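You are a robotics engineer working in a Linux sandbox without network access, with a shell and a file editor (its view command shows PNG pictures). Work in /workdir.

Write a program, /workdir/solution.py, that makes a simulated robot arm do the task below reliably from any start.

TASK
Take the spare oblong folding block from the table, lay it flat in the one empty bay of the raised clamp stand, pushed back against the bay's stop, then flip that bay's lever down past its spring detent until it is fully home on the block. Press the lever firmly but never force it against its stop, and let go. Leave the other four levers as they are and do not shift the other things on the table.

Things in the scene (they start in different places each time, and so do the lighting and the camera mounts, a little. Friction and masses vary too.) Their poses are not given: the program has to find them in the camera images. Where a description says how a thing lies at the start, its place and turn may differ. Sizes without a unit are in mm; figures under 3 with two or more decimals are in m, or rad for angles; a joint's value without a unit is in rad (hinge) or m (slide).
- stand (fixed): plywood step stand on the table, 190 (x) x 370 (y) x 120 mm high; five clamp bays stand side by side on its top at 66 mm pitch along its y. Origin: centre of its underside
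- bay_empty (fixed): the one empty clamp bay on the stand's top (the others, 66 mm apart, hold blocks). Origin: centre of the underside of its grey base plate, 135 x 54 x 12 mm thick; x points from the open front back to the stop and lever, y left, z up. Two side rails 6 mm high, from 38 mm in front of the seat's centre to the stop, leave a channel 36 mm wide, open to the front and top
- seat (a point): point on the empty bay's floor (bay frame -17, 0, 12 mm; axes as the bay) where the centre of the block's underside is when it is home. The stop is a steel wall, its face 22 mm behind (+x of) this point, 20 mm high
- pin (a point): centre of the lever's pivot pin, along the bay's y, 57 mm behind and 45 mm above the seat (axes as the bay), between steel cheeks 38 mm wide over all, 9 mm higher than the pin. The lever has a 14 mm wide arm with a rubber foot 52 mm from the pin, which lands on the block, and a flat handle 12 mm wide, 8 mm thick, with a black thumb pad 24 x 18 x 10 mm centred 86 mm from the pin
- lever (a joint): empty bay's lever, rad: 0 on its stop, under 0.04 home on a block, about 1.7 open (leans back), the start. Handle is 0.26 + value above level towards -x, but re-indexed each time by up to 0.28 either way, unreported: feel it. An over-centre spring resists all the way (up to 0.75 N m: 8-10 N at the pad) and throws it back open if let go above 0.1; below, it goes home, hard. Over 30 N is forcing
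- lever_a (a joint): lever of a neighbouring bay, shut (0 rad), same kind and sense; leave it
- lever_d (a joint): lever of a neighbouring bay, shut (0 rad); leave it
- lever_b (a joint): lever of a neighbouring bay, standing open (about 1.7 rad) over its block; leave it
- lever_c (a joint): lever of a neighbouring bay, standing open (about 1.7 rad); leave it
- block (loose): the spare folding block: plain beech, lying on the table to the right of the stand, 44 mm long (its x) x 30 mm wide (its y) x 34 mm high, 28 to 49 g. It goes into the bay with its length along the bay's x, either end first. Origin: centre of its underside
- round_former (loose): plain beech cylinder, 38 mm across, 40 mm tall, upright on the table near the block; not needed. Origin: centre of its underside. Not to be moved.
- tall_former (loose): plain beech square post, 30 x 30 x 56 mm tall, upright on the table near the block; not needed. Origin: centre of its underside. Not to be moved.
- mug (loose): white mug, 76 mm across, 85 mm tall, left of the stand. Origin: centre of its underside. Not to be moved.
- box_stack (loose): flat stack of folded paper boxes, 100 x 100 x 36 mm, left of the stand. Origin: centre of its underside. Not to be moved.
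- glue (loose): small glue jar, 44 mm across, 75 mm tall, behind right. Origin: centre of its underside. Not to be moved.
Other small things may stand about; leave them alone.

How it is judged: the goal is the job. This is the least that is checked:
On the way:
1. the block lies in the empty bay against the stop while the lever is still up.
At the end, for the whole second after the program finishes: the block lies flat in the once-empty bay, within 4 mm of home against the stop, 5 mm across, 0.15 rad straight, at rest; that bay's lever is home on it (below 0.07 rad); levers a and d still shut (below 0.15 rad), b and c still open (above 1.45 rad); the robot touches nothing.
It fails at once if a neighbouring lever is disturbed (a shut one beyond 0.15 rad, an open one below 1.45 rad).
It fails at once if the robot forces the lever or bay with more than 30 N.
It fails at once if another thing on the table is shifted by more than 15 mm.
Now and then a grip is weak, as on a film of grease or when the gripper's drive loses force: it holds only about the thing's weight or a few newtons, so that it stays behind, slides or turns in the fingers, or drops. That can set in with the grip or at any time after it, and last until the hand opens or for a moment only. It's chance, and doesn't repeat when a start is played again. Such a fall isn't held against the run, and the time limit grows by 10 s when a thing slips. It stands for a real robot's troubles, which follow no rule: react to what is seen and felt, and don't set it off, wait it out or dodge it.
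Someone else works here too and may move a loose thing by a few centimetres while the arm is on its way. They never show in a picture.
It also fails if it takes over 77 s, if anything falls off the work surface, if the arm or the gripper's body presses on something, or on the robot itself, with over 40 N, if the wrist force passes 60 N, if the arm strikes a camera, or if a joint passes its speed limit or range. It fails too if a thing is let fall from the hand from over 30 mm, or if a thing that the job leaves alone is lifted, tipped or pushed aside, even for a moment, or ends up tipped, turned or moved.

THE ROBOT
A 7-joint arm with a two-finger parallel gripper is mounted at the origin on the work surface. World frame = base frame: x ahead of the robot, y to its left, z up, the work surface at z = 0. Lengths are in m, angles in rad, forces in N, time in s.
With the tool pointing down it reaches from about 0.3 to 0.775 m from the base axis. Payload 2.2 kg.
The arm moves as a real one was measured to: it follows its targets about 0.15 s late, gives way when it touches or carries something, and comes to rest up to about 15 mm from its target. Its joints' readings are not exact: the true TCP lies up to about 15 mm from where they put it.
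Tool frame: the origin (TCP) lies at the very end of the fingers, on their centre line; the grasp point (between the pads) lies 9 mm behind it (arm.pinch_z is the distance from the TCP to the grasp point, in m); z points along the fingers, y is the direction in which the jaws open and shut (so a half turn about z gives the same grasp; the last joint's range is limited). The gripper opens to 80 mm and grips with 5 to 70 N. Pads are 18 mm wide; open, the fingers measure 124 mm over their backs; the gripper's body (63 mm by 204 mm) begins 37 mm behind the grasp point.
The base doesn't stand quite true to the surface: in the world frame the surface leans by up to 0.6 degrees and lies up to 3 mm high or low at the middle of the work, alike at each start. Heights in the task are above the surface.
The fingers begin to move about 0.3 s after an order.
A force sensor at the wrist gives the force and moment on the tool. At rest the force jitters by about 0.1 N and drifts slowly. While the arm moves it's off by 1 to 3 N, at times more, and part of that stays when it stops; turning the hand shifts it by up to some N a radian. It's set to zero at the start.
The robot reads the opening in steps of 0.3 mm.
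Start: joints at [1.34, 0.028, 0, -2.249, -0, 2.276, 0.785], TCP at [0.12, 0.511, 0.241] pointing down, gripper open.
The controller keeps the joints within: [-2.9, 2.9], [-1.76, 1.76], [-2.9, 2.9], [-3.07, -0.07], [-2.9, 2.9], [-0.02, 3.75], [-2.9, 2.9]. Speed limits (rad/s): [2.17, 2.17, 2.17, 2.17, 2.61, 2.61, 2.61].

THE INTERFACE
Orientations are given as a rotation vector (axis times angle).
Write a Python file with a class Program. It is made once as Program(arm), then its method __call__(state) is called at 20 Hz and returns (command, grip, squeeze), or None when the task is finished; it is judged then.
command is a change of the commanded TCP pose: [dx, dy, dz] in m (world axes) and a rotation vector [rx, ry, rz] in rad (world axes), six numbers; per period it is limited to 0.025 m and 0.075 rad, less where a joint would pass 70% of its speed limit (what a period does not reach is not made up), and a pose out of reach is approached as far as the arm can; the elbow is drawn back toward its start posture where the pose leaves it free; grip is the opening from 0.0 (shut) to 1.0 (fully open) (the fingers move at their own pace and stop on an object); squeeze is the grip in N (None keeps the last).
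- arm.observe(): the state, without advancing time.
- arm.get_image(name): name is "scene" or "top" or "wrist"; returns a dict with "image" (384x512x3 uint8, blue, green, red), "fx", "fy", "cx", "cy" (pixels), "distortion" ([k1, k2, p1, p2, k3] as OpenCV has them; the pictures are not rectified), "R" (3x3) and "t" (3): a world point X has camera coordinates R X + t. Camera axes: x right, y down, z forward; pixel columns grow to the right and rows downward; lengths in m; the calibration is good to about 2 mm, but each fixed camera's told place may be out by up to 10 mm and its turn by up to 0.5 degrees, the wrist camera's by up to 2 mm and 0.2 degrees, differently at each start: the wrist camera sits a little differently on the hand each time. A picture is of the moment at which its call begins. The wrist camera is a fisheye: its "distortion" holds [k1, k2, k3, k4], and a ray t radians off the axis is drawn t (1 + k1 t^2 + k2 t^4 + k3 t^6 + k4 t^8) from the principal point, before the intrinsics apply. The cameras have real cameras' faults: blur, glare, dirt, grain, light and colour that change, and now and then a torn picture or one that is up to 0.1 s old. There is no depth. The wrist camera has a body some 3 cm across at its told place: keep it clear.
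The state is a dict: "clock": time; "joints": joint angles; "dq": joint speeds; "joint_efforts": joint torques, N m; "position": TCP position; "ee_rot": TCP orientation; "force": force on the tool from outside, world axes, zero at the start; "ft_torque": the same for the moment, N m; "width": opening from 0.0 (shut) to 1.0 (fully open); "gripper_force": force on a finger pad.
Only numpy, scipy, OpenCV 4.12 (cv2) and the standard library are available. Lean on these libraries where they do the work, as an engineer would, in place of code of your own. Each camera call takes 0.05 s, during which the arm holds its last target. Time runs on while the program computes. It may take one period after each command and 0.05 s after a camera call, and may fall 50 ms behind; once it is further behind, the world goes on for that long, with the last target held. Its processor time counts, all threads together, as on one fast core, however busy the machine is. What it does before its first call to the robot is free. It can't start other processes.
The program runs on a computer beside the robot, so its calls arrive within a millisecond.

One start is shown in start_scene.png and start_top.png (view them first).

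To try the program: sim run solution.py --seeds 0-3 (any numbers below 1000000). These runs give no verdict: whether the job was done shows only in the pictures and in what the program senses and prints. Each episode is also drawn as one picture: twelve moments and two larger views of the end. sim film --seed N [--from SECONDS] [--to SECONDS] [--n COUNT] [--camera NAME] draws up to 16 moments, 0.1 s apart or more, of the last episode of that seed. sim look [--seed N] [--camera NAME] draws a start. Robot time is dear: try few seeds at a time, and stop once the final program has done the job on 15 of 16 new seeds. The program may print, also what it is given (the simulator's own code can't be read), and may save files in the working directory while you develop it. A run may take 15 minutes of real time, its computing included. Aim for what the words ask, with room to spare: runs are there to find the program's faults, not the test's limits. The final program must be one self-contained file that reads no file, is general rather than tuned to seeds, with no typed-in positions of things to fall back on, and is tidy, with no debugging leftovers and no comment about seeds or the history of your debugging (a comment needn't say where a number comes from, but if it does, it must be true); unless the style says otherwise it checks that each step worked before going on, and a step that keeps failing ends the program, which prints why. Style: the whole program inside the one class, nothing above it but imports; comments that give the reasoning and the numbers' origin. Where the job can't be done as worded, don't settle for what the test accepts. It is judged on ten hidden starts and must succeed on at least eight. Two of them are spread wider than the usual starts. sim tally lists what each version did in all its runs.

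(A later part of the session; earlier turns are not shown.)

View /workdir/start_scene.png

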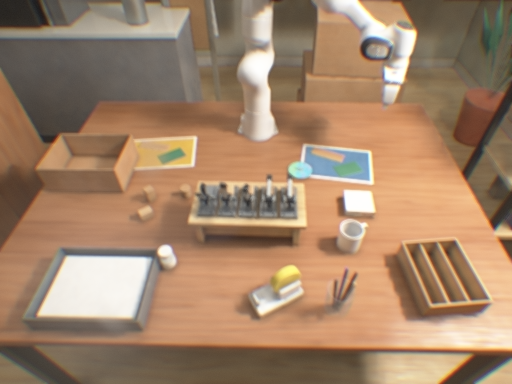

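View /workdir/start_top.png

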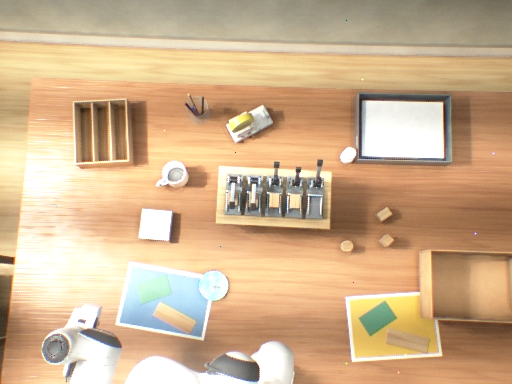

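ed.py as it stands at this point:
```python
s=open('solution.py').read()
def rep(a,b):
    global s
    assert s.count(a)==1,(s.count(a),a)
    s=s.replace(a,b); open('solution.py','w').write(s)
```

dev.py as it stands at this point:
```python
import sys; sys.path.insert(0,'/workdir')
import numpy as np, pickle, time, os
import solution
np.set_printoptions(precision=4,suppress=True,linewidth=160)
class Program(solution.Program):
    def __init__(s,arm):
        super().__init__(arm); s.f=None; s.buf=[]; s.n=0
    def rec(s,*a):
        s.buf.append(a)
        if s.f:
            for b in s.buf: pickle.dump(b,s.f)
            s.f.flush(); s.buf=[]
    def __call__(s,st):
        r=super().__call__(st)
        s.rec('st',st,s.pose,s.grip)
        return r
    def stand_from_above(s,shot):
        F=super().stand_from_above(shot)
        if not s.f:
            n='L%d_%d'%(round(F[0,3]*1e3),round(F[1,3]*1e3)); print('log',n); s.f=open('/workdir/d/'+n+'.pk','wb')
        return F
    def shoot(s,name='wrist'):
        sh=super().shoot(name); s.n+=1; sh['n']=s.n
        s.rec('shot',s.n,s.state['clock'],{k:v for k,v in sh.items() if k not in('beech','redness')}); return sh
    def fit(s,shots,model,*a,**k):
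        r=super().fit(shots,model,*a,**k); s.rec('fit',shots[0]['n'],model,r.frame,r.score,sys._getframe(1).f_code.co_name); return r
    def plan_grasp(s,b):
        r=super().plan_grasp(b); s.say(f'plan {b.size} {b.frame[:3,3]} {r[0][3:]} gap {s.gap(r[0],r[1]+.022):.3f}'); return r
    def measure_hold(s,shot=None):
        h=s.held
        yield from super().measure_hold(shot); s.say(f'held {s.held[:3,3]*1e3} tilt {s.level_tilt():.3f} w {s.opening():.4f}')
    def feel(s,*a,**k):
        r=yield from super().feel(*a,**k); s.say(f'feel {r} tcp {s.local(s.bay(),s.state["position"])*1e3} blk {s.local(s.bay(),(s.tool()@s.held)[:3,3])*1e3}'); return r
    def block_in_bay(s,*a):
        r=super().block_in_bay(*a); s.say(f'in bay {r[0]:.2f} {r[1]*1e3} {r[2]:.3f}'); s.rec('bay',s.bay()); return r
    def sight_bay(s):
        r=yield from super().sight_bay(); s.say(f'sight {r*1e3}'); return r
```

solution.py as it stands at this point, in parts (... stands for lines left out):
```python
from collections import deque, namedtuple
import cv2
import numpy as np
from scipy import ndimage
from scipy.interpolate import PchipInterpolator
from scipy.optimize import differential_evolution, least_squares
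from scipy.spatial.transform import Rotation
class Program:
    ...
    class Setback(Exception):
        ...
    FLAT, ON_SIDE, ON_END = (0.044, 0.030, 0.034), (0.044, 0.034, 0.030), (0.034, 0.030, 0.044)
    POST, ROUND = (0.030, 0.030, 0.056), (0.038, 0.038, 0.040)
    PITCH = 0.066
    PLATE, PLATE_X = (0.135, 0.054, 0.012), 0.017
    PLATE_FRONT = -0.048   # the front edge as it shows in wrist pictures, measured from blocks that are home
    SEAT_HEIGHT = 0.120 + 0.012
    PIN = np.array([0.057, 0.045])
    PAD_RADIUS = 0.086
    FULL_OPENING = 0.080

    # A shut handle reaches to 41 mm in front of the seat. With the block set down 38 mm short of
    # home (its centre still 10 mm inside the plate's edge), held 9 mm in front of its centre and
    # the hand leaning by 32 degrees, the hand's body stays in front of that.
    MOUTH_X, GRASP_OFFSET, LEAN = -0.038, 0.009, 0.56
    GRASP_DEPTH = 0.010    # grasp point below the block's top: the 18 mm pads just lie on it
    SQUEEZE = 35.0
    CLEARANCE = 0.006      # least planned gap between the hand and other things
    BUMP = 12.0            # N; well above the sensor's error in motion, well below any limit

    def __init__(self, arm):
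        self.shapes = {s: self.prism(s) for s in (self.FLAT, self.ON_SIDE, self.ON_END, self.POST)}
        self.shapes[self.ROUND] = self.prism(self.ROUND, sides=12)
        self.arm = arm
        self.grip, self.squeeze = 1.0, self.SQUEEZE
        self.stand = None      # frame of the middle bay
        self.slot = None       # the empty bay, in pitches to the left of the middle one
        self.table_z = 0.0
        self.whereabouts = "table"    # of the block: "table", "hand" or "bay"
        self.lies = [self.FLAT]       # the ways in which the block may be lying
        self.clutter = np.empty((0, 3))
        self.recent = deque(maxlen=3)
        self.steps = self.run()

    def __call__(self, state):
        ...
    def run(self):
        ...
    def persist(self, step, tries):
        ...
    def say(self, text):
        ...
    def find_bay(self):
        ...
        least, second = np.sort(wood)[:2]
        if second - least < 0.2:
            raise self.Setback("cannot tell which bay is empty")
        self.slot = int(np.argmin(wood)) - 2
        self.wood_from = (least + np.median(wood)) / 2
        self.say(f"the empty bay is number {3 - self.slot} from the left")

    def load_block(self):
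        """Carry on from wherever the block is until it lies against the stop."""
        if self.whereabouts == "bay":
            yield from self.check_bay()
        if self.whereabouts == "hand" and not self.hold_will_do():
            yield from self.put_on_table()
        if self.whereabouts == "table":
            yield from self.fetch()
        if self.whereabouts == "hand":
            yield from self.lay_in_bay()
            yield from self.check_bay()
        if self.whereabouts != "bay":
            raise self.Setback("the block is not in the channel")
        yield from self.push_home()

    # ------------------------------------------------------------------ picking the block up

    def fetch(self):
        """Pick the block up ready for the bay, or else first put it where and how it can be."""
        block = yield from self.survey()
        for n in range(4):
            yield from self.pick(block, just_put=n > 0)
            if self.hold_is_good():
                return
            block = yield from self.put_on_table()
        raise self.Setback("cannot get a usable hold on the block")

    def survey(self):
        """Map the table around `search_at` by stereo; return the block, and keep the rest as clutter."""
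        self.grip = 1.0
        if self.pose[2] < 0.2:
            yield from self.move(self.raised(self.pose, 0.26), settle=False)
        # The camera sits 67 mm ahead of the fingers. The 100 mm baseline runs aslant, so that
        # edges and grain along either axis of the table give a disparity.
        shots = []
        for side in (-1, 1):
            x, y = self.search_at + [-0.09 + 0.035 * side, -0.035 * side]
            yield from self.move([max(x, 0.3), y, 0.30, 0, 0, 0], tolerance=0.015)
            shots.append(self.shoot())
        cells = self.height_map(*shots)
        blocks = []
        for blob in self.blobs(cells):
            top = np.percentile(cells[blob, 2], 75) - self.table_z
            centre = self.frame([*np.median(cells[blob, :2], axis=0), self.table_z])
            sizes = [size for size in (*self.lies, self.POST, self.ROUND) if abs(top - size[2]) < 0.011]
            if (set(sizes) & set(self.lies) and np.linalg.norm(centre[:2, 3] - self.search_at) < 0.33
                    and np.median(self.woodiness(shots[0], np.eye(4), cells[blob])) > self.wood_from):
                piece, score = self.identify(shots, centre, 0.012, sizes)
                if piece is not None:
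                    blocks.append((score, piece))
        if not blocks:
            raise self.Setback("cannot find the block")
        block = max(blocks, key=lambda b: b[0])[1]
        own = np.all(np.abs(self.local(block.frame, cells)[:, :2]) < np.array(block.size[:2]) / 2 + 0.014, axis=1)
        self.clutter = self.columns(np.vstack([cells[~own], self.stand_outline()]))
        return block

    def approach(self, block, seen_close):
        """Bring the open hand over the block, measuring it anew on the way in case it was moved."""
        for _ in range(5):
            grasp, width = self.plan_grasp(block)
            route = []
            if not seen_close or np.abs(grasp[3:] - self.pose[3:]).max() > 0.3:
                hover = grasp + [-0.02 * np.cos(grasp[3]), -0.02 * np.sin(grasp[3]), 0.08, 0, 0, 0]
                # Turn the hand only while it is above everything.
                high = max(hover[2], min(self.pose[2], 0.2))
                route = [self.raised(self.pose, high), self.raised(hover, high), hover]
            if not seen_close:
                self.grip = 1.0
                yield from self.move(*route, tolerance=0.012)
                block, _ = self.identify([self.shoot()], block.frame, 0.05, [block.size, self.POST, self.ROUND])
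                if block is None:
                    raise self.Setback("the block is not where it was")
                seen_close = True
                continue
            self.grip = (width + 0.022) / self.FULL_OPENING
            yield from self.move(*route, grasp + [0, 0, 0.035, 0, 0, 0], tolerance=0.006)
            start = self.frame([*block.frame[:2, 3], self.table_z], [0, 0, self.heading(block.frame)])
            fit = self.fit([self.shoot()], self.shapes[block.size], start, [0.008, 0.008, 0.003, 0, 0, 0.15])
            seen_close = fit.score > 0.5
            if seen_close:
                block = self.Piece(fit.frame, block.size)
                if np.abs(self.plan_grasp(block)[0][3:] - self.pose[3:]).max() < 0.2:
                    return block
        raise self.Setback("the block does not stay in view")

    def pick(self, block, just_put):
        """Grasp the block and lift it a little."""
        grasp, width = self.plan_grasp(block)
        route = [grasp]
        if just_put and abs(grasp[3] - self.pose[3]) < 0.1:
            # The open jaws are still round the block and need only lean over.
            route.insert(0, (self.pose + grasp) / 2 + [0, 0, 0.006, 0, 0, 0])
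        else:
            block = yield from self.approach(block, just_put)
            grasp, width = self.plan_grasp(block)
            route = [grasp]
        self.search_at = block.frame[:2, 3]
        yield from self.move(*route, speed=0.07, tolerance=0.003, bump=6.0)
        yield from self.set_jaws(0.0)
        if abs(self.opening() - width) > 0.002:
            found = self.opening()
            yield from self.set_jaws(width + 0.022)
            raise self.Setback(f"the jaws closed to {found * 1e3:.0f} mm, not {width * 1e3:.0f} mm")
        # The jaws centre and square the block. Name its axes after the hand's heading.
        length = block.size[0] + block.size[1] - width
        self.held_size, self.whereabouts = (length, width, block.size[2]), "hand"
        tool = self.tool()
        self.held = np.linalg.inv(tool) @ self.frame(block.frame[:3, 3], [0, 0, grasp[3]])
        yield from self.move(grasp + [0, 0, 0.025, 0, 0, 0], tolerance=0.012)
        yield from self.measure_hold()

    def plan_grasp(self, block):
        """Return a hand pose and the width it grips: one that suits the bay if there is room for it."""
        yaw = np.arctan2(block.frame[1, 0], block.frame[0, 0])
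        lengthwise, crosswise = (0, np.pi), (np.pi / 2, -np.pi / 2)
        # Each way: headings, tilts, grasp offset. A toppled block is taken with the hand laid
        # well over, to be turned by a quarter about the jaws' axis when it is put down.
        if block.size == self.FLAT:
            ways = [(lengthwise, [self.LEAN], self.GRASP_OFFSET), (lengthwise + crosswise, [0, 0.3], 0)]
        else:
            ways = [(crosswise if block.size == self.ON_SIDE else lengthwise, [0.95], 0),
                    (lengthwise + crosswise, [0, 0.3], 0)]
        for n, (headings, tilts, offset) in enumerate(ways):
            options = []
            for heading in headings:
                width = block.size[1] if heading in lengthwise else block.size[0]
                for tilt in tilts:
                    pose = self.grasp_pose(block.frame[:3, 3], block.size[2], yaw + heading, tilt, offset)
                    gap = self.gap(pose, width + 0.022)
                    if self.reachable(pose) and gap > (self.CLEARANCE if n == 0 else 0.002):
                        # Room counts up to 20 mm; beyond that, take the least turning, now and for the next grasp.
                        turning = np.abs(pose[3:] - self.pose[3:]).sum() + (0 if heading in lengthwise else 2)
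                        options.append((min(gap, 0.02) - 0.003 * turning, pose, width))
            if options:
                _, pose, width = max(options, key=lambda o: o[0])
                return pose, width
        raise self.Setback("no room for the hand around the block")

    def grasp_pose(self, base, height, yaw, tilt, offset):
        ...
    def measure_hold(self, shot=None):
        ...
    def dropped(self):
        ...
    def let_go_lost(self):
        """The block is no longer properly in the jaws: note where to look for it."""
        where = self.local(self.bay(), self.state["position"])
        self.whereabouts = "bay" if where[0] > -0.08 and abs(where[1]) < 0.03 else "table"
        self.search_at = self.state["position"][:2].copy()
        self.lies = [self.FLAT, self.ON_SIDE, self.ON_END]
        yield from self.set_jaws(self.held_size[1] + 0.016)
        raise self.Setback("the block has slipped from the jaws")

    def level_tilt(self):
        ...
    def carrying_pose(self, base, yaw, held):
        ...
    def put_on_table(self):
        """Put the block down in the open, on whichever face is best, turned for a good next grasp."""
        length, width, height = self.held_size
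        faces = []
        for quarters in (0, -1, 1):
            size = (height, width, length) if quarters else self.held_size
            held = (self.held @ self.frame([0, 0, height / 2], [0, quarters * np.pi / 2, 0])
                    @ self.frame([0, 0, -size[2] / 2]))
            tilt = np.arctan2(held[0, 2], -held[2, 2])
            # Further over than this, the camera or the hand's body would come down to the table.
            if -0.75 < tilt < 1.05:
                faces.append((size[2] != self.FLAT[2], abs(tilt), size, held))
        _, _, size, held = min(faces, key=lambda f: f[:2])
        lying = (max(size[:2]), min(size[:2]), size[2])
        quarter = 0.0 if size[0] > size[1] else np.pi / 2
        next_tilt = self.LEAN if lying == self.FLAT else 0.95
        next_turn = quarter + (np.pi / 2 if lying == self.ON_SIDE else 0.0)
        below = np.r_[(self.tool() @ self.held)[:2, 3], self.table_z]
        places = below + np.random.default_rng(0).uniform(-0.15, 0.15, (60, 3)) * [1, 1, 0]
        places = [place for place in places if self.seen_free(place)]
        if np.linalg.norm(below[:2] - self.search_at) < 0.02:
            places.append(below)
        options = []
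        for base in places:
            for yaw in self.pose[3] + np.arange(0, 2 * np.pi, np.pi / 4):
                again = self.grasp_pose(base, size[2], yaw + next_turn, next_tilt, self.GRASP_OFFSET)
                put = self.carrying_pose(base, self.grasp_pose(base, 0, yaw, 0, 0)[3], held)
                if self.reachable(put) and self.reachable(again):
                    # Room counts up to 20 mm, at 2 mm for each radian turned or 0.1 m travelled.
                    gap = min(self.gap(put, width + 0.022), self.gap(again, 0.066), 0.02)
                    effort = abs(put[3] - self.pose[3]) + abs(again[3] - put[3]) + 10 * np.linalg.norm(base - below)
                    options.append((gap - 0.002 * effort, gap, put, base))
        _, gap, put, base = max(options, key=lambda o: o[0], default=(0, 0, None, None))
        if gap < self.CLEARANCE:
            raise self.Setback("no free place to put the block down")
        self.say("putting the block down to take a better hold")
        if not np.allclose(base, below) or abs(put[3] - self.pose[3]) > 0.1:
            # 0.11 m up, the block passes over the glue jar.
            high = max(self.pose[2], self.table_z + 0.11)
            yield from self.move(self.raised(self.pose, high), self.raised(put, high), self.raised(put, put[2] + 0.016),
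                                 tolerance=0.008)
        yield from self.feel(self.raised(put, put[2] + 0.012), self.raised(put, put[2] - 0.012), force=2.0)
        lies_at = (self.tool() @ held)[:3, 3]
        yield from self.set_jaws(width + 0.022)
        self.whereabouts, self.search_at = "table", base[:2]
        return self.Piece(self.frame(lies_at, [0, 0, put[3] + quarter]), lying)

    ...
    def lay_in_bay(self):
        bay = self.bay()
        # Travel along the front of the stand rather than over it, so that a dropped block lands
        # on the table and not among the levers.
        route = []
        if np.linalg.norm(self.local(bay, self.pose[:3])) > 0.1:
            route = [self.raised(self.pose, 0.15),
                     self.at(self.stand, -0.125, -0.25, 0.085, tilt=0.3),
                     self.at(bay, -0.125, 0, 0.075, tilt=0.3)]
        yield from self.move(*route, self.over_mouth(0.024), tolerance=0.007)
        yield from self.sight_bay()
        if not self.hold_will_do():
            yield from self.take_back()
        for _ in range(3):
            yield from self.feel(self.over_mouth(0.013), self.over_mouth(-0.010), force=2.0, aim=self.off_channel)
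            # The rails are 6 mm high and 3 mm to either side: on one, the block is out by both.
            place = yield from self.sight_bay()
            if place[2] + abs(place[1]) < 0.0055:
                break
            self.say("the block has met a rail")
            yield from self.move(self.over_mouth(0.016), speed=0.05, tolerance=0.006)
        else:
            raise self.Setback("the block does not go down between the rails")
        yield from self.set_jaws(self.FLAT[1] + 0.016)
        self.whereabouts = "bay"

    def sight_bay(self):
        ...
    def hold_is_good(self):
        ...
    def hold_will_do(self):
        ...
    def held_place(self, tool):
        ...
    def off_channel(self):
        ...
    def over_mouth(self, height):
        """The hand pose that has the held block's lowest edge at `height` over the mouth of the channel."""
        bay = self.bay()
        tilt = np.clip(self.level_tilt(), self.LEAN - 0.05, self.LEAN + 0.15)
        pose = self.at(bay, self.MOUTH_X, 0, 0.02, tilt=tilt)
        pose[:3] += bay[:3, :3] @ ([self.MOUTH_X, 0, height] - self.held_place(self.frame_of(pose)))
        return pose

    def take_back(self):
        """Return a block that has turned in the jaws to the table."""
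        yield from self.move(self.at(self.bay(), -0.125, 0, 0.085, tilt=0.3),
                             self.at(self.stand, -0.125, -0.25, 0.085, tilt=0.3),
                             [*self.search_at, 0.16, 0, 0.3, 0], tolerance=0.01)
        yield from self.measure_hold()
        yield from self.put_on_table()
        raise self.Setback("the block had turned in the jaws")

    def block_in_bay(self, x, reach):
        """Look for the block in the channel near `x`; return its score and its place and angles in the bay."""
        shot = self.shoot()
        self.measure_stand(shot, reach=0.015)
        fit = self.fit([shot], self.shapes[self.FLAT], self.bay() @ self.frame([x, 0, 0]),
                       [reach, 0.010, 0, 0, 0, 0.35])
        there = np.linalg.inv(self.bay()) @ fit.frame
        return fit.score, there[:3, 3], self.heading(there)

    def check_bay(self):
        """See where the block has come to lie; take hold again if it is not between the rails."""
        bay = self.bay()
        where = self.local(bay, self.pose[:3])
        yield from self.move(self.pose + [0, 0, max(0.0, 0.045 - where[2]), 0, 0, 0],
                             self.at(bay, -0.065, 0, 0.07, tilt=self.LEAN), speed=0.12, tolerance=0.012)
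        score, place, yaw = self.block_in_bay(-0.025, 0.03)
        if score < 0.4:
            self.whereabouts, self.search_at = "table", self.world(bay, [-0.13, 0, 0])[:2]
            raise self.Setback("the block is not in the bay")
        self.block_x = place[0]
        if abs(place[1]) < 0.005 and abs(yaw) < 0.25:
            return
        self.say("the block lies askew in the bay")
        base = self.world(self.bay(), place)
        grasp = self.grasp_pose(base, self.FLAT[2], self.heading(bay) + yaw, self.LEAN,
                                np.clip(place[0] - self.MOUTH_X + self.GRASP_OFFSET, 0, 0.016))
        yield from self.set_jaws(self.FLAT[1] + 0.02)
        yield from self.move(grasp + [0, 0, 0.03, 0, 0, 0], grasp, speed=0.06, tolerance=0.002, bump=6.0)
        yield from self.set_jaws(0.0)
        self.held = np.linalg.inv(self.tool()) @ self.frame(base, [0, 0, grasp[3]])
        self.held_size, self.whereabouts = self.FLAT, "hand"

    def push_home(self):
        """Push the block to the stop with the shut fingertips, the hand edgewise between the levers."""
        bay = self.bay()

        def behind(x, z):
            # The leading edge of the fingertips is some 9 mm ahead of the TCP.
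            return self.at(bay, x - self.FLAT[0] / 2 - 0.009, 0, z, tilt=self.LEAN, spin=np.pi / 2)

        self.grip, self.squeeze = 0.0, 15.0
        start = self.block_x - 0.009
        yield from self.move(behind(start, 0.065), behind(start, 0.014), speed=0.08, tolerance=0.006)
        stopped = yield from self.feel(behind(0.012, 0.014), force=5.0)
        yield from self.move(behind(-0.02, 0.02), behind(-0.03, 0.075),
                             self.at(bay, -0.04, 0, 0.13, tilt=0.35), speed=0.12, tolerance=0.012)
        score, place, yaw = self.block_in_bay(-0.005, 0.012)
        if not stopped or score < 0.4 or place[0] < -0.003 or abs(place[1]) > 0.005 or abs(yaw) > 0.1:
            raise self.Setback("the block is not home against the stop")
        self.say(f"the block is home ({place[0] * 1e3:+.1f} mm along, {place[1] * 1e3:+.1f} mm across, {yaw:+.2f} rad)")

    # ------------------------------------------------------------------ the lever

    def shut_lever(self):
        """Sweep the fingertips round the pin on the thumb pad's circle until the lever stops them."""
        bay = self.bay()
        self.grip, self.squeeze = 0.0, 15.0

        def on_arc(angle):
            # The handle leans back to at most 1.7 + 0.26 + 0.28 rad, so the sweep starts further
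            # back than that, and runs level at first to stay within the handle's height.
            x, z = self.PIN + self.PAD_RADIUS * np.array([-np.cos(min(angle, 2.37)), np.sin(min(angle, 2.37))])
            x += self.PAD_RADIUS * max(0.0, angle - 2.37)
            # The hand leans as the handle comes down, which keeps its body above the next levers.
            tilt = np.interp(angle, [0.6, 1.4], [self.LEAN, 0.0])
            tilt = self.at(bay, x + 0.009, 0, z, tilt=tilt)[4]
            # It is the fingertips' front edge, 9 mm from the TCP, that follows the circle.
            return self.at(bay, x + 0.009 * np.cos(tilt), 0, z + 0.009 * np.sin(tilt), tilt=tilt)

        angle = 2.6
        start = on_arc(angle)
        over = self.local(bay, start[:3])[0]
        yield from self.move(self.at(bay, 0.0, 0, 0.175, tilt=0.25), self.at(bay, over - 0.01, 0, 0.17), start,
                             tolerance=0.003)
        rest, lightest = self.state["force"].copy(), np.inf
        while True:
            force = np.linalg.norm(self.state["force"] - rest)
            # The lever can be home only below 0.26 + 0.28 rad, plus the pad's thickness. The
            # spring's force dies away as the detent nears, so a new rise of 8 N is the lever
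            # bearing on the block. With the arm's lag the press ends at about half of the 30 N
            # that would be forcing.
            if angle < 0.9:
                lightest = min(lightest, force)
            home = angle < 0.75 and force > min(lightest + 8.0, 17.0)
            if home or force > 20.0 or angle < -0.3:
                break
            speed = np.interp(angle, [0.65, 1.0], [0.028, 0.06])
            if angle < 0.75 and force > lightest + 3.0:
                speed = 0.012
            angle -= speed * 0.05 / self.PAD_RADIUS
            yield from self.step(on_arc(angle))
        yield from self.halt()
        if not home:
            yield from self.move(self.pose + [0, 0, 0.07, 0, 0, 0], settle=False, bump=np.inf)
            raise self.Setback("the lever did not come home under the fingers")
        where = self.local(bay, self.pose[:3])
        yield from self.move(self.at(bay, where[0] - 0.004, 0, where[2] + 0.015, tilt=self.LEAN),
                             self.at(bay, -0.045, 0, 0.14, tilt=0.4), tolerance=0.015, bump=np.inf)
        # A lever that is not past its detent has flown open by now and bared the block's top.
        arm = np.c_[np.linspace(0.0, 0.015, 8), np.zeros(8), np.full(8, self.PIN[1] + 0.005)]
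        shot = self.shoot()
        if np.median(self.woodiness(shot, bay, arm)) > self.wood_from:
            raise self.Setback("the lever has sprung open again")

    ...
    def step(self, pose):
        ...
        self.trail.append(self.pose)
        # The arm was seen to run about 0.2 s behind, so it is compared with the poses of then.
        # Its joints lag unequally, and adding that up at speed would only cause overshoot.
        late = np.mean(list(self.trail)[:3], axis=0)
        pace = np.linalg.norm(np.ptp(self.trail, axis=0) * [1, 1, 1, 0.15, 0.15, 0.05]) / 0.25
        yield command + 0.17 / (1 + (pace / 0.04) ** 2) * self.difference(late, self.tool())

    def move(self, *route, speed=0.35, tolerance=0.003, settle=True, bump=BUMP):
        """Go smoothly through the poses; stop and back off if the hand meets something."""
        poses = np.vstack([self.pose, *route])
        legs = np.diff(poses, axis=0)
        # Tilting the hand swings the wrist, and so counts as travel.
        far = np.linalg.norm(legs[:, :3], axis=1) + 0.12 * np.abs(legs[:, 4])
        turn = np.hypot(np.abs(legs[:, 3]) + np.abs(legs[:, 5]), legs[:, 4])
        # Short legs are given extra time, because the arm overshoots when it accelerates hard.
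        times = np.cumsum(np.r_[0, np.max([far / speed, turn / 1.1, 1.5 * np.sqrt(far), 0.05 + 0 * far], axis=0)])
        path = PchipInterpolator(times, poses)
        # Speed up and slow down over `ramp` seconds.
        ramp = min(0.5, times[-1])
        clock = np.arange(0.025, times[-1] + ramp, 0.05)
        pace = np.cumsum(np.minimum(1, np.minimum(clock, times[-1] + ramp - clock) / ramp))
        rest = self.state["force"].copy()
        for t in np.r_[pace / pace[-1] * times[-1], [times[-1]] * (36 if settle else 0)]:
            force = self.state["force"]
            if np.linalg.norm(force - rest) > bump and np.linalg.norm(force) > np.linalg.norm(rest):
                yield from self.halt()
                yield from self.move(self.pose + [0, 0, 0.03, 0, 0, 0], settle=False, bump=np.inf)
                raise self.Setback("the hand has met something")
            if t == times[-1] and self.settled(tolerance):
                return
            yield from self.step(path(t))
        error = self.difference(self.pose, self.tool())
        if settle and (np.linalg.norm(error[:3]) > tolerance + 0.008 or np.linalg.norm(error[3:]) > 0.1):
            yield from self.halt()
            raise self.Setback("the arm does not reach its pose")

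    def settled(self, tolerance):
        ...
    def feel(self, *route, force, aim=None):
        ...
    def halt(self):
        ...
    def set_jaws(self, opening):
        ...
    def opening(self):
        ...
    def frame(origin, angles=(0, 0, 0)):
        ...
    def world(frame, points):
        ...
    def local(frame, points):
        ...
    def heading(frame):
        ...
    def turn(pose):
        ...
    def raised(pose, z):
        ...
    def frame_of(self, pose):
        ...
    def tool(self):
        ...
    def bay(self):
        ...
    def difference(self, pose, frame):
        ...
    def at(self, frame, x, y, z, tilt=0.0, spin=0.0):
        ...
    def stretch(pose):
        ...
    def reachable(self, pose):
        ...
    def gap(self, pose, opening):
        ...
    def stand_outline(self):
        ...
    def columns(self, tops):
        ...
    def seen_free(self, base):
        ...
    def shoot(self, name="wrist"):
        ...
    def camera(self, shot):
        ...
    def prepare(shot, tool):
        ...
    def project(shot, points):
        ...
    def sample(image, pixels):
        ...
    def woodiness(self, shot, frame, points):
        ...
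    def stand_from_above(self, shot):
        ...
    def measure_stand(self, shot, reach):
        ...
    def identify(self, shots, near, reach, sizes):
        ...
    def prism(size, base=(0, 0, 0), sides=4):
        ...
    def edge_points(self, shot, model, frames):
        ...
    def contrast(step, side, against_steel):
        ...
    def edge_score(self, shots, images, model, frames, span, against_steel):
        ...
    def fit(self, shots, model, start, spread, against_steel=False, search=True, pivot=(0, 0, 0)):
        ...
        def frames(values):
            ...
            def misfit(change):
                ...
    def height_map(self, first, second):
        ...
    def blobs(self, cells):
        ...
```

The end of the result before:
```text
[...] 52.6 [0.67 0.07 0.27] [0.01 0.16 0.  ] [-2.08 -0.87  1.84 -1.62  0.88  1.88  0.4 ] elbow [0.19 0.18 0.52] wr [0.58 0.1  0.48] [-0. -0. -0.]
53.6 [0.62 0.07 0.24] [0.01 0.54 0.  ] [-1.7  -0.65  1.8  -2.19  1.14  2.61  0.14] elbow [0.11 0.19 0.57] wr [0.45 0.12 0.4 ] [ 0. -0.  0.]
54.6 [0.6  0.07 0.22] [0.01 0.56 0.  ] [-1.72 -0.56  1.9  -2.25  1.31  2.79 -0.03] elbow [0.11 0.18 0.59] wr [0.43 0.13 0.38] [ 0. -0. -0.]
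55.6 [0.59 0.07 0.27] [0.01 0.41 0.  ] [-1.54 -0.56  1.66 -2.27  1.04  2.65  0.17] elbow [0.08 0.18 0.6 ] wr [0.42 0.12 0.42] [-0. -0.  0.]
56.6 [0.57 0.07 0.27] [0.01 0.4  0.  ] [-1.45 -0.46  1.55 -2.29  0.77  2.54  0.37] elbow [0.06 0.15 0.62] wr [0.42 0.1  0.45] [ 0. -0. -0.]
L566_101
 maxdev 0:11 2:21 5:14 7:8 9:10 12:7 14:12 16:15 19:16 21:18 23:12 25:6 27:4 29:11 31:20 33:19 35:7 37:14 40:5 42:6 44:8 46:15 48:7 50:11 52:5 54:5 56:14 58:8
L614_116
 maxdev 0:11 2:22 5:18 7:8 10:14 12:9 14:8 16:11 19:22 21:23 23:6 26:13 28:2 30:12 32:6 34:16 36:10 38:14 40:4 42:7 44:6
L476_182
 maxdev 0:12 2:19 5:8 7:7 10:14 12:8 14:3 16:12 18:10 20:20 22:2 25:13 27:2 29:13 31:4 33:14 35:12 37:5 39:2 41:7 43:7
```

```bash
cd /workdir; python3 - <<'E'
from ed import *
import ed
def between(a,b): 
    t=ed.s; return t[t.index(a):t.index(b)]
rep("CLEARANCE = 0.006      # least planned gap between the hand and other things","CLEARANCE = 0.010      # least planned gap to other things; slow moves stray by some 5 mm")
rep("(self.CLEARANCE if n == 0 else 0.002)","self.CLEARANCE / (1 + 2 * n)")
rep('''                block, _ = self.identify([self.shoot()], block.frame, 0.05, [block.size, self.POST, self.ROUND])
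                if block is None:
                    raise self.Setback("the block is not where it was")
                seen_close = True
''','''                seen, _ = self.identify([self.shoot()], block.frame, 0.05, [block.size, self.POST, self.ROUND])
                if seen is None:
                    raise self.Setback("the block is not where it was")
                # A small shift is the joint readings' error, and holds for the things round about too.
                shift = seen.frame[:2, 3] - block.frame[:2, 3]
                if np.linalg.norm(shift) < 0.013:
                    self.clutter[:, :2] += shift
                block, seen_close = seen, True
''')
rep("yield from self.move(*route, grasp + [0, 0, 0.035, 0, 0, 0], tolerance=0.006)","yield from self.move(*route, grasp + [0, 0, 0.035, 0, 0, 0], last=0.12, tolerance=0.006)")
rep("0.025, 0, 0, 0], tolerance=0.012)","0.025, 0, 0, 0], speed=0.06, tolerance=0.012)")
rep("self.move(*route, speed=0.07, tolerance=0.003, bump=6.0)","self.move(*route, speed=0.07, tolerance=0.004, bump=6.0)")
rep("self.over_mouth(0.024), tolerance=0.007)","self.over_mouth(0.024), last=0.15, tolerance=0.009)")
rep("""self.at(bay, over - 0.01, 0, 0.17), start,
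                             tolerance=0.003)""","""self.at(bay, over, 0, 0.165), start,
                             last=0.1, tolerance=0.005)""")
rep("self.raised(put, put[2] + 0.016),\n                                 tolerance=0.008)","self.raised(put, put[2] + 0.016),\n                                 last=0.15, settle=False)")
rep("def move(self, *route, speed=0.35,","def move(self, *route, speed=0.35, last=None,")
rep('''"""Go smoothly through the poses; stop and back off if the hand meets something."""''','''"""Go smoothly through the poses, the final leg at speed `last`; back off if the hand meets something."""''')
rep('''        times = np.cumsum(np.r_[0, np.max([far / speed, turn / 1.1, 1.5 * np.sqrt(far), 0.05 + 0 * far], axis=0)])
''','''        # The faster it goes the further it strays, so it also goes slowly among the things on the table.
        speeds = np.where(np.minimum(poses[:-1, 2], poses[1:, 2]) < 0.07, min(speed, 0.2), speed)
        speeds[-1] = last or speeds[-1]
        times = np.cumsum(np.r_[0, np.max([far / speeds, turn / 1.1, 1.5 * np.sqrt(far)], axis=0) + 0.01])
''')
rep("np.abs(legs[:, 4])\n","np.abs(legs[:, 4])\n")
rep("        ramp = min(0.5, times[-1])","        ramp = np.clip(times[-1], 0.1, 0.5)")
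rep("a new rise of 8 N","a new rise of 10 N")
rep("home = angle < 0.75 and force > min(lightest + 8.0, 17.0)","home = angle < 0.8 and force > min(lightest + 10.0, 17.0)")
rep("if angle < 0.75 and force > lightest + 3.0","if angle < 0.8 and force > lightest + 3.0")
rep("""                    options.append((gap - 0.002 * effort""","""                    # The arm tracks best away from the ends of its reach.
                    effort += 20 * max(0.0, abs(self.stretch(again) - 0.48) - 0.14)
                    options.append((gap - 0.002 * effort""")
rep("""        if not blocks:
""","""        if not blocks:
            # Next time, look a little further round.
            self.search_at = self.search_at + self.search_steps[0]
            self.search_steps.rotate(-1)
""")
rep("        self.recent = deque","        self.search_steps = deque([(0.0, 0.0), (0.1, -0.08), (-0.2, 0.0), (0.1, 0.08)])\n        self.recent = deque")
E
mkinj(){ cat > inj$1.py <<E
import sys; sys.path.insert(0,'/workdir')
import dev, numpy as np
class Program(dev.Program):
    t0=None
    def __call__(s,st):
        r=super().__call__(st)
        if r is None: return r
        if s.t0 is None and s.whereabouts=='hand' and ($2):
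            s.t0=st['clock']; s.say('INJECT at %s'%st['position'])
        if s.t0 is not None and st['clock']<s.t0+.25: return r[0],.5,r[2]
        return r
E
}
mkinj 1 "st['position'][2]>.16"
mkinj 2 "st['position'][2]>.15 and np.linalg.norm(s.local(s.bay(),st['position'])-[-.045,0,.04])<.012"
sim run inj1.py --seeds 6; sim run inj2.py --seeds 7
```

```text
seed 6: stopped at 87.00 s: out of time (87.0 s, 4.14 s of it while the program computed)
  peaks (forces smoothed over 0.04 s; joint_speed as a share of its limit): {'wrist_N': 12.5, 'joint_speed': 0.73}
  printed:
    log L614_116
    [  3.5 s] the empty bay is number 2 from the left
    [  8.0 s] plan (0.044, 0.03, 0.034) [ 0.6099 -0.2301  0.0041] [0.0156 0.56   0.    ] gap 0.034
    [  8.0 s] plan (0.044, 0.03, 0.034) [ 0.6099 -0.2301  0.0041] [0.0156 0.56   0.    ] gap 0.034
    [ 12.5 s] plan (0.044, 0.03, 0.034) [ 0.6134 -0.2221  0.0057] [0.0291 0.56   0.    ] gap 0.034
    [ 14.7 s] plan (0.044, 0.03, 0.034) [ 0.6132 -0.2222  0.0051] [0.0092 0.56   0.    ] gap 0.033
    [ 14.7 s] plan (0.044, 0.03, 0.034) [ 0.6132 -0.2222  0.0051] [0.0092 0.56   0.    ] gap 0.033
    [ 18.6 s] held [-6.7053  0.0304 15.2341] tilt 0.561 w 0.0296
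    [ 19.7 s] INJECT at [ 0.6101 -0.2227  0.1633]
    [ 21.4 s] the block has slipped from the jaws; trying again
    [ 25.2 s] plan (0.044, 0.034, 0.03) [ 0.3967 -0.1059  0.0074] [1.4826 0.     0.    ] gap 0.025
    [ 25.2 s] plan (0.044, 0.034, 0.03) [ 0.3967 -0.1059  0.0074] [1.4826 0.     0.    ] gap 0.025
    [ 29.7 s] plan (0.044, 0.034, 0.03) [ 0.3998 -0.1026  0.0041] [1.5088 0.     0.    ] gap 0.024
    [ 31.4 s] plan (0.044, 0.034, 0.03) [ 0.4001 -0.1025  0.0041] [1.4913 0.     0.    ] gap 0.024
    [ 31.4 s] plan (0.044, 0.034, 0.03) [ 0.4001 -0.1025  0.0041] [1.4913 0.     0.    ] gap 0.024
    [ 35.0 s] held [-0.6731 -0.6094 11.6817] tilt 0.013 w 0.0337
    [ 35.0 s] putting the block down to take a better hold
    [ 39.1 s] feel True tcp [-287.2963 -186.9856 -125.6785] blk [-288.0554 -186.9014 -137.3706]
    [ 39.8 s] plan (0.044, 0.034, 0.03) [0.3203 0.0112 0.0022] [2.2767 0.95   0.    ] gap 0.031
    [ 39.8 s] plan (0.044, 0.034, 0.03) [0.3203 0.0112 0.0022] [2.2767 0.95   0.    ] gap 0.031
    [ 44.3 s] plan (0.044, 0.034, 0.03) [0.3213 0.0058 0.0041] [2.2828 0.95   0.    ] gap 0.031
    [ 44.3 s] plan (0.044, 0.034, 0.03) [0.3213 0.0058 0.0041] [2.2828 0.95   0.    ] gap 0.031
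    [ 47.9 s] held [-16.9403  -0.1754   5.4524] tilt 0.998 w 0.0436
    [ 47.9 s] putting the block down to take a better hold
    [ 52.9 s] feel True tcp [-285.7689 -189.9104 -124.8338] blk [-286.2154 -207.0422 -120.0341]
    [ 53.6 s] plan (0.044, 0.03, 0.034) [0.3223 0.0057 0.0023] [3.0682 0.56   0.    ] gap 0.030
    [ 53.6 s] plan (0.044, 0.03, 0.034) [0.3223 0.0057 0.0023] [3.0682 0.56   0.    ] gap 0.030
    [ 58.2 s] plan (0.044, 0.03, 0.034) [0.3314 0.0036 0.0041] [3.0315 0.56   0.    ] gap 0.019
    [ 58.2 s] plan (0.044, 0.03, 0.034) [0.3314 0.0036 0.0041] [3.0315 0.56   0.    ] gap 0.019
    [ 61.8 s] held [-3.4043  0.3599 16.4231] tilt 0.562 w 0.0296
    [ 68.1 s] held [-5.0007  0.2296 19.0807] tilt 0.564 w 0.0296
    [ 68.1 s] sight [-35.1245   1.0964  22.4592]
    [ 69.5 s] feel True tcp [-46.0546  -0.4525  19.9976] blk [-40.0974  -0.6626   1.1934]
    [ 69.7 s] held [-5.1053  0.1871 19.2456] tilt 0.565 w 0.0296
    [ 69.7 s] sight [-39.5392  -1.0035   1.1299]
    [ 72.3 s] in bay 0.68 [-40.6975  -0.5687   0.    ] -0.020
    [ 77.5 s] feel True tcp [-32.5374  -0.0817  13.6501] blk [-22.1972  -5.1481  -2.5949]
    [ 80.8 s] in bay 0.76 [-0.5948 -0.2032  0.    ] -0.021
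    [ 80.8 s] the block is home (-0.6 mm along, -0.2 mm across, -0.02 rad)
seed 6 drawn, picture: /workdir/pics/film_35_6.png
1 run
seed 7: ran (45.86 s, 1.56 s of it while the program computed)
  peaks (forces smoothed over 0.04 s; joint_speed as a share of its limit): {'wrist_N': 11.34, 'joint_speed': 0.72}
  printed:
    log L476_182
    [  3.1 s] the empty bay is number 4 from the left
    [  7.2 s] plan (0.044, 0.03, 0.034) [ 0.5277 -0.2731  0.0047] [-2.1134  0.56    0.    ] gap 0.035
    [  7.2 s] plan (0.044, 0.03, 0.034) [ 0.5277 -0.2731  0.0047] [-2.1134  0.56    0.    ] gap 0.035
    [ 12.6 s] plan (0.044, 0.03, 0.034) [ 0.535  -0.2691  0.0059] [-2.1116  0.56    0.    ] gap 0.035
    [ 14.5 s] plan (0.044, 0.03, 0.034) [ 0.5351 -0.2685  0.0054] [-2.0957  0.56    0.    ] gap 0.035
    [ 14.5 s] plan (0.044, 0.03, 0.034) [ 0.5351 -0.2685  0.0054] [-2.0957  0.56    0.    ] gap 0.035
    [ 18.2 s] held [-4.4478 -1.1566 16.667 ] tilt 0.558 w 0.0299
    [ 22.6 s] INJECT at [0.4159 0.1183 0.1817]
    [ 24.6 s] the block has slipped from the jaws; trying again
    [ 26.4 s] in bay 0.67 [-42.5088  -1.3199   0.    ] 0.143
    [ 31.8 s] feel True tcp [-32.5407  -0.5037  13.908 ] blk [-24.7598  -4.8704  -0.9007]
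    [ 35.2 s] in bay 0.79 [-0.4391 -2.2385  0.    ] -0.048
    [ 35.2 s] the block is home (-0.4 mm along, -2.2 mm across, -0.05 rad)
    [ 44.6 s] done: the block is home and the lever is shut on it
seed 7 drawn, picture: /workdir/pics/film_36_7.png
1 run
```

```bash
cd /workdir; python3 - <<'E'
from ed import *
import ed
def between(a,b): 
    t=ed.s; return t[t.index(a):t.index(b)]
rep(between("    def load_block(self)","    def survey(self)"),'''    def load_block(self):
        """Carry on from wherever the block is until it lies against the stop."""
        if self.whereabouts == "bay":
            yield from self.check_bay()
        if self.whereabouts == "hand" and not self.hold_will_do():
            yield from self.take_back()
        if self.whereabouts == "table":
            yield from self.fetch()
        if self.whereabouts == "hand":
            yield from self.lay_in_bay()
        yield from self.push_home()

    # ------------------------------------------------------------------ picking the block up

    def fetch(self):
        """Pick the block up ready for the bay, first putting it where and how it can be if need be."""
        for _ in range(4):
            # What is known of the block serves once; after a setback it is searched for afresh.
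            block, in_jaws = self.known or ((yield from self.survey()), False)
            self.known = None
            yield from self.pick(block, in_jaws)
            if self.hold_is_good():
                return
            yield from self.put_on_table()
        raise self.Setback("cannot get a usable hold on the block")

''')
rep("        self.clutter = np.empty((0, 3))\n","""        self.known = None           # the block on the table, and whether the jaws are still round it
        self.clutter = np.empty((0, 3))
""")
rep("    def pick(self, block, just_put):","    def pick(self, block, in_jaws):")
rep("if just_put and abs","if in_jaws and abs")
rep("self.approach(block, just_put)","self.approach(block, in_jaws)")
rep(between("        self.search_at = block.frame[:2, 3]","        yield from self.move(grasp + [0, 0, 0.025"),
'''        self.search_at, self.taken = block.frame[:2, 3], block
        yield from self.move(*route, speed=0.07, tolerance=0.004, bump=6.0)
        yield from self.set_jaws(0.0)
        # The jaws centre and square the block, and its axes are now named after the hand's heading.
        size = block.size if width == block.size[1] else (block.size[1], block.size[0], block.size[2])
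        found = self.opening()
        if abs(found - width) > 0.002 and len(self.lies) > 1:
            # After a fall, the jaws tell the 30 mm side from the 34 mm one better than a picture does.
            swap = {self.FLAT[1]: self.FLAT[2], self.FLAT[2]: self.FLAT[1]}
            size = tuple(swap.get(side, side) for side in size)
        if abs(found - size[1]) > 0.002:
            yield from self.set_jaws(width + 0.022)
            raise self.Setback(f"the jaws closed to {found * 1e3:.0f} mm, not {width * 1e3:.0f} mm")
        self.take_hold(size, block.frame[:3, 3])
''')
rep('''    def plan_grasp(self''','''    def take_hold(self, size, base):
        self.held = np.linalg.inv(self.tool()) @ self.frame(base, [0, 0, self.pose[3]])
        self.held_size, self.whereabouts = size, "hand"

    def plan_grasp(self''')
rep('''        self.lies = [self.FLAT, self.ON_SIDE, self.ON_END]
''','''        if np.linalg.norm(self.state["position"] - self.taken.frame[:3, 3]) < 0.06:
            self.known = self.taken, False    # it has stayed behind
        else:
            self.lies = [self.FLAT, self.ON_SIDE, self.ON_END]
''')
rep("        return self.Piece(self.frame(lies_at, [0, 0, put[3] + quarter]), lying)","        self.known = self.Piece(self.frame(lies_at, [0, 0, put[3] + quarter]), lying), True")
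rep("""        if np.linalg.norm(below[:2] - self.search_at) < 0.02:""","""        if np.linalg.norm(below - self.taken.frame[:3, 3]) < 0.02:""")
rep("(0 if heading in lengthwise else 2)","(0 if heading in ways[0][0] else 2.5)")
rep("""                route = [self.raised(self.pose, high), self.raised(hover, high), hover]""",
"""                route = [self.raised(self.pose, high)] if self.pose[2] < high else []
                route += [self.raised(hover, high), hover]""")
rep("""            sizes = [size for size in (*self.lies, self.POST, self.ROUND) if abs(top - size[2]) < 0.011]
""","""            # Heights came out between 1 mm too low and 7 mm too high.
            sizes = [size for size in (*self.lies, self.POST, self.ROUND)
                     if -0.006 < top - size[2] < (0.003 if size == self.ON_SIDE else 0.011)]
""")
rep("""        if not self.hold_will_do():
            yield from self.take_back()
        for""","""        if not self.hold_will_do():
            raise self.Setback("the block has turned in the jaws")
        for""")
rep("""        yield from self.set_jaws(self.FLAT[1] + 0.016)
        self.whereabouts = "bay"
""","""        sagging = abs(self.level_tilt() - self.pose[4]) > 0.1
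        yield from self.set_jaws(self.FLAT[1] + 0.016)
        self.whereabouts, self.block_x = "bay", place[0]
        if sagging:
            yield from self.check_bay()
""")
rep(between("    def take_back(self)","    def block_in_bay"),'''    def take_back(self):
        """Return a badly held block to the table."""
        if np.linalg.norm(self.local(self.bay(), self.pose[:3])) < 0.1:
            yield from self.move(self.raised(self.pose, self.bay()[2, 3] + 0.055), *self.along_front()[::-1],
                                 [*self.taken.frame[:2, 3], 0.15, 0, 0.3, 0], tolerance=0.015)
        yield from self.measure_hold()
        yield from self.put_on_table()

    def along_front(self):
        """The way to the bay. It runs in front of the stand, so that a dropped block misses the levers."""
        return [self.at(self.stand, -0.125, -0.25, 0.085, tilt=0.3), self.at(self.bay(), -0.125, 0, 0.075, tilt=0.3)]

''')
rep(between("        bay = self.bay()\n        # Travel along","        yield from self.move(*route, self.over_mouth"),
'''        route = []
        if np.linalg.norm(self.local(self.bay(), self.pose[:3])) > 0.1:
            route = [self.raised(self.pose, 0.15), *self.along_front()]
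''')
rep(between("    def block_in_bay","    # ------------------------------------------------------------------ the lever"),
'''    def block_in_bay(self, x, reach):
        """Look for the block in the bay near `x`; return how it lies, and its place and turn in the bay."""
        shot = self.shoot()
        self.measure_stand(shot, reach=0.015)
        fits = {size: self.fit([shot], self.shapes[size], self.bay() @ self.frame([x, 0, 0]),
                               [reach, 0.010, 0, 0, 0, 0.35]) for size in self.lies}
        # The drop into the bay is short, so the block counts as toppled only if that fits clearly better.
        size = max(fits, key=lambda s: fits[s].score + (0.05 if s == self.FLAT else 0))
        if fits[size].score < 0.5:
            self.whereabouts, self.search_at = "table", self.world(self.bay(), [-0.13, 0, 0])[:2]
            raise self.Setback("the block is not in the bay")
        there = np.linalg.inv(self.bay()) @ fits[size].frame
        return size, there[:3, 3], self.heading(there)

    def check_bay(self):
        """See where the block has come to lie; take hold again if it is not flat between the rails."""
        bay = self.bay()
        yield from self.move(self.raised(self.pose, max(self.pose[2], bay[2, 3] + 0.045)),
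                             self.at(bay, -0.065, 0, 0.07, tilt=self.LEAN), speed=0.15, tolerance=0.012)
        size, place, yaw = self.block_in_bay(-0.025, 0.03)
        self.block_x = place[0]
        if size == self.FLAT and abs(place[1]) < 0.005 and abs(yaw) < 0.25:
            return
        base = self.world(self.bay(), place)
        grasp = self.grasp_pose(base, size[2], self.heading(bay) + yaw, self.LEAN,
                                np.clip(place[0] - self.MOUTH_X + self.GRASP_OFFSET, 0, 0.016))
        yield from self.set_jaws(size[1] + 0.02)
        yield from self.move(grasp + [0, 0, 0.03, 0, 0, 0], grasp, speed=0.06, bump=6.0)
        yield from self.set_jaws(0.0)
        self.take_hold(size, base)
        raise self.Setback("the block lay askew in the bay")

    def push_home(self):
        """Push the block to the stop with the shut fingertips, the hand edgewise between the levers."""
        bay = self.bay()

        def behind(x, z):
            # The fingertips were seen to meet the block about 10 mm ahead of the TCP.
            return self.at(bay, x - self.FLAT[0] / 2 - 0.010, 0, z, tilt=self.LEAN, spin=np.pi / 2)

        if self.pose[2] < bay[2, 3] + 0.055:
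            yield from self.move(self.raised(self.pose, bay[2, 3] + 0.06), speed=0.12, settle=False)
        self.grip, self.squeeze = 0.0, 15.0
        start = self.block_x - 0.010
        yield from self.move(behind(start, 0.065), behind(start, 0.014), last=0.08, tolerance=0.007)
        stopped = yield from self.feel(behind(0.012, 0.014), force=5.0)
        yield from self.move(behind(-0.02, 0.02), behind(-0.03, 0.075),
                             self.at(bay, -0.04, 0, 0.13, tilt=0.35), speed=0.12, tolerance=0.015)
        size, place, yaw = self.block_in_bay(-0.005, 0.012)
        if not stopped or size != self.FLAT or place[0] < -0.003 or abs(place[1]) > 0.005 or abs(yaw) > 0.1:
            raise self.Setback("the block is not home against the stop")
        self.say(f"the block is home ({place[0] * 1e3:+.1f} mm along, {place[1] * 1e3:+.1f} mm across, {yaw:+.2f} rad)")

''')
E
sed -i "s/in bay {r\[0\]:.2f}/in bay {r[0]}/" dev.py
python3 - <<'E'
s=open('/workdir/dev.py').read()
s=s.replace("r=super().plan_grasp(b); s.say(","r=super().plan_grasp(b)\n        if getattr(s,'lb',None) is b: return r\n        s.lb=b; s.say(")
s=s.replace("""} blk {s.local(s.bay(),(s.tool()@s.held)[:3,3])*1e3}""","}").replace("precision=4","precision=3")
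open('/workdir/dev.py','w').write(s)
E
sim run dev.py --seeds 8-13
```

```text
seed 8: ran (6.63 s, 0.58 s of it while the program computed)
  peaks (forces smoothed over 0.04 s; joint_speed as a share of its limit): {'wrist_N': 1.52, 'joint_speed': 0.27}
  printed:
    log L611_8
    [  3.7 s] cannot tell which bay is empty; trying again
    [  4.6 s] cannot tell which bay is empty; trying again
    [  5.2 s] giving up: cannot tell which bay is empty
seed 9: ran (44.21 s, 1.61 s of it while the program computed)
  peaks (forces smoothed over 0.04 s; joint_speed as a share of its limit): {'wrist_N': 12.44, 'joint_speed': 0.7}; upsets: ['block was moved 22 mm at 9.9 s']
  printed:
    log L581_41
    [  3.6 s] the empty bay is number 4 from the left
    [  8.0 s] plan (0.044, 0.03, 0.034) [ 0.457 -0.229  0.006] [0.37 0.56 0.  ] gap 0.014
    [ 11.4 s] plan (0.044, 0.03, 0.034) [ 0.44  -0.233  0.004] [0.408 0.56  0.   ] gap 0.020
    [ 13.0 s] plan (0.044, 0.03, 0.034) [ 0.44  -0.233  0.005] [0.394 0.56  0.   ] gap 0.022
    [ 16.6 s] held [-5.999 -0.297 16.545] tilt 0.558 w 0.0296
    [ 21.2 s] held [-5.697 -0.163 15.703] tilt 0.558 w 0.0296
    [ 21.2 s] sight [-42.696  -3.531  26.881]
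    [ 22.9 s] feel True tcp [-41.352  -0.133  16.363]
    [ 23.1 s] held [-5.509  0.195 15.361] tilt 0.557 w 0.0296
    [ 23.1 s] sight [-38.      0.318  -0.066]
    [ 29.5 s] feel True tcp [-32.961   0.295  13.918]
    [ 32.8 s] in bay (0.044, 0.03, 0.034) [0.589 0.347 0.   ] -0.011
    [ 32.8 s] the block is home (+0.6 mm along, +0.3 mm across, -0.01 rad)
    [ 42.9 s] done: the block is home and the lever is shut on it
seed 10: ran (62.31 s, 1.76 s of it while the program computed)
  peaks (forces smoothed over 0.04 s; joint_speed as a share of its limit): {'wrist_N': 13.29, 'joint_speed': 0.71}
  printed:
    log L566_-70
    [  3.8 s] the empty bay is number 2 from the left
    [  8.3 s] plan (0.044, 0.03, 0.034) [ 0.382 -0.427  0.003] [1.801 0.    0.   ] gap 0.038
    [ 12.5 s] plan (0.044, 0.03, 0.034) [ 0.386 -0.431  0.003] [1.834 0.    0.   ] gap 0.036
    [ 13.9 s] plan (0.044, 0.03, 0.034) [ 0.387 -0.431  0.003] [1.826 0.    0.   ] gap 0.036
    [ 18.1 s] held [ 2.931 -1.639 12.503] tilt -0.012 w 0.0436
    [ 18.1 s] putting the block down to take a better hold
    [ 22.1 s] feel True tcp [-219.376 -340.634 -118.451]
    [ 22.8 s] plan (0.044, 0.03, 0.034) [ 0.359 -0.358  0.004] [1.826 0.56  0.   ] gap 0.023
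    [ 26.9 s] plan (0.044, 0.03, 0.034) [ 0.36  -0.368  0.003] [1.84 0.56 0.  ] gap 0.014
    [ 30.9 s] held [-1.671 -1.453 15.601] tilt 0.546 w 0.0299
    [ 37.3 s] held [-2.06  -1.437 15.222] tilt 0.547 w 0.0299
    [ 37.3 s] sight [-41.194  -1.917  26.604]
    [ 39.0 s] feel True tcp [-43.11   -1.482  14.349]
    [ 39.1 s] held [-2.154 -1.542 15.405] tilt 0.548 w 0.0299
    [ 39.1 s] sight [-36.185  -0.276   0.699]
    [ 46.6 s] feel True tcp [-35.626  -0.088  11.529]
    [ 50.8 s] in bay (0.044, 0.03, 0.034) [-1.679 -0.94   0.   ] -0.087
    [ 50.8 s] the block is home (-1.7 mm along, -0.9 mm across, -0.09 rad)
    [ 61.0 s] done: the block is home and the lever is shut on it
seed 11: ran (32.22 s, 3.37 s of it while the program computed)
  peaks (forces smoothed over 0.04 s; joint_speed as a share of its limit): {'wrist_N': 1.49, 'joint_speed': 0.34}
  printed:
    log L530_-10
    [  3.7 s] the empty bay is number 2 from the left
    [  8.0 s] no room for the hand around the block; trying again
    [ 12.4 s] no room for the hand around the block; trying again
    [ 17.1 s] no room for the hand around the block; trying again
    [ 21.5 s] no room for the hand around the block; trying again
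    [ 26.0 s] no room for the hand around the block; trying again
    [ 30.4 s] giving up: no room for the hand around the block
seed 12: ran (57.59 s, 1.69 s of it while the program computed)
  peaks (forces smoothed over 0.04 s; joint_speed as a share of its limit): {'wrist_N': 12.45, 'joint_speed': 0.71}
  printed:
    log L566_-7
    [  3.7 s] the empty bay is number 3 from the left
    [  8.0 s] plan (0.044, 0.03, 0.034) [ 0.385 -0.358  0.004] [0.644 0.    0.   ] gap 0.023
    [ 11.3 s] plan (0.044, 0.03, 0.034) [ 0.388 -0.357  0.004] [0.648 0.    0.   ] gap 0.023
    [ 13.1 s] plan (0.044, 0.03, 0.034) [ 0.389 -0.357  0.005] [0.653 0.    0.   ] gap 0.023
    [ 16.7 s] held [ 0.905 -0.903 13.95 ] tilt -0.010 w 0.0436
    [ 16.7 s] putting the block down to take a better hold
    [ 20.0 s] feel True tcp [-206.098 -338.382 -116.925]
    [ 20.7 s] plan (0.044, 0.03, 0.034) [ 0.325 -0.329  0.005] [1.438 0.56  0.   ] gap 0.036
    [ 24.7 s] plan (0.044, 0.03, 0.034) [ 0.322 -0.334  0.005] [1.395 0.56  0.   ] gap 0.036
    [ 28.2 s] held [-3.461 -0.435 16.723] tilt 0.562 w 0.0296
    [ 34.1 s] held [-3.677 -0.899 17.195] tilt 0.563 w 0.0296
    [ 34.1 s] sight [-30.719  -0.29   27.643]
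    [ 35.9 s] feel True tcp [-43.098  -1.766  15.362]
    [ 36.0 s] held [-3.935 -0.924 17.878] tilt 0.563 w 0.0296
    [ 36.0 s] sight [-36.026   0.118  -1.407]
    [ 43.6 s] feel True tcp [-30.295   0.641  12.593]
    [ 47.1 s] in bay (0.044, 0.03, 0.034) [-0.064  0.782  0.   ] -0.038
    [ 47.1 s] the block is home (-0.1 mm along, +0.8 mm across, -0.04 rad)
    [ 56.3 s] done: the block is home and the lever is shut on it
seed 13: ran (6.45 s, 0.6 s of it while the program computed)
  peaks (forces smoothed over 0.04 s; joint_speed as a share of its limit): {'wrist_N': 1.53, 'joint_speed': 0.24}
  printed:
    log L557_203
    [  3.3 s] cannot tell which bay is empty; trying again
    [  4.4 s] cannot tell which bay is empty; trying again
    [  5.1 s] giving up: cannot tell which bay is empty
seed 8 drawn, picture: /workdir/pics/film_42_8.png
seed 9 drawn, picture: /workdir/pics/film_42_9.png
seed 10 drawn, picture: /workdir/pics/film_42_10.png
seed 11 drawn, picture: /workdir/pics/film_42_11.png
seed 12 drawn, picture: /workdir/pics/film_42_12.png
seed 13 drawn, picture: /workdir/pics/film_42_13.png
6 run
```

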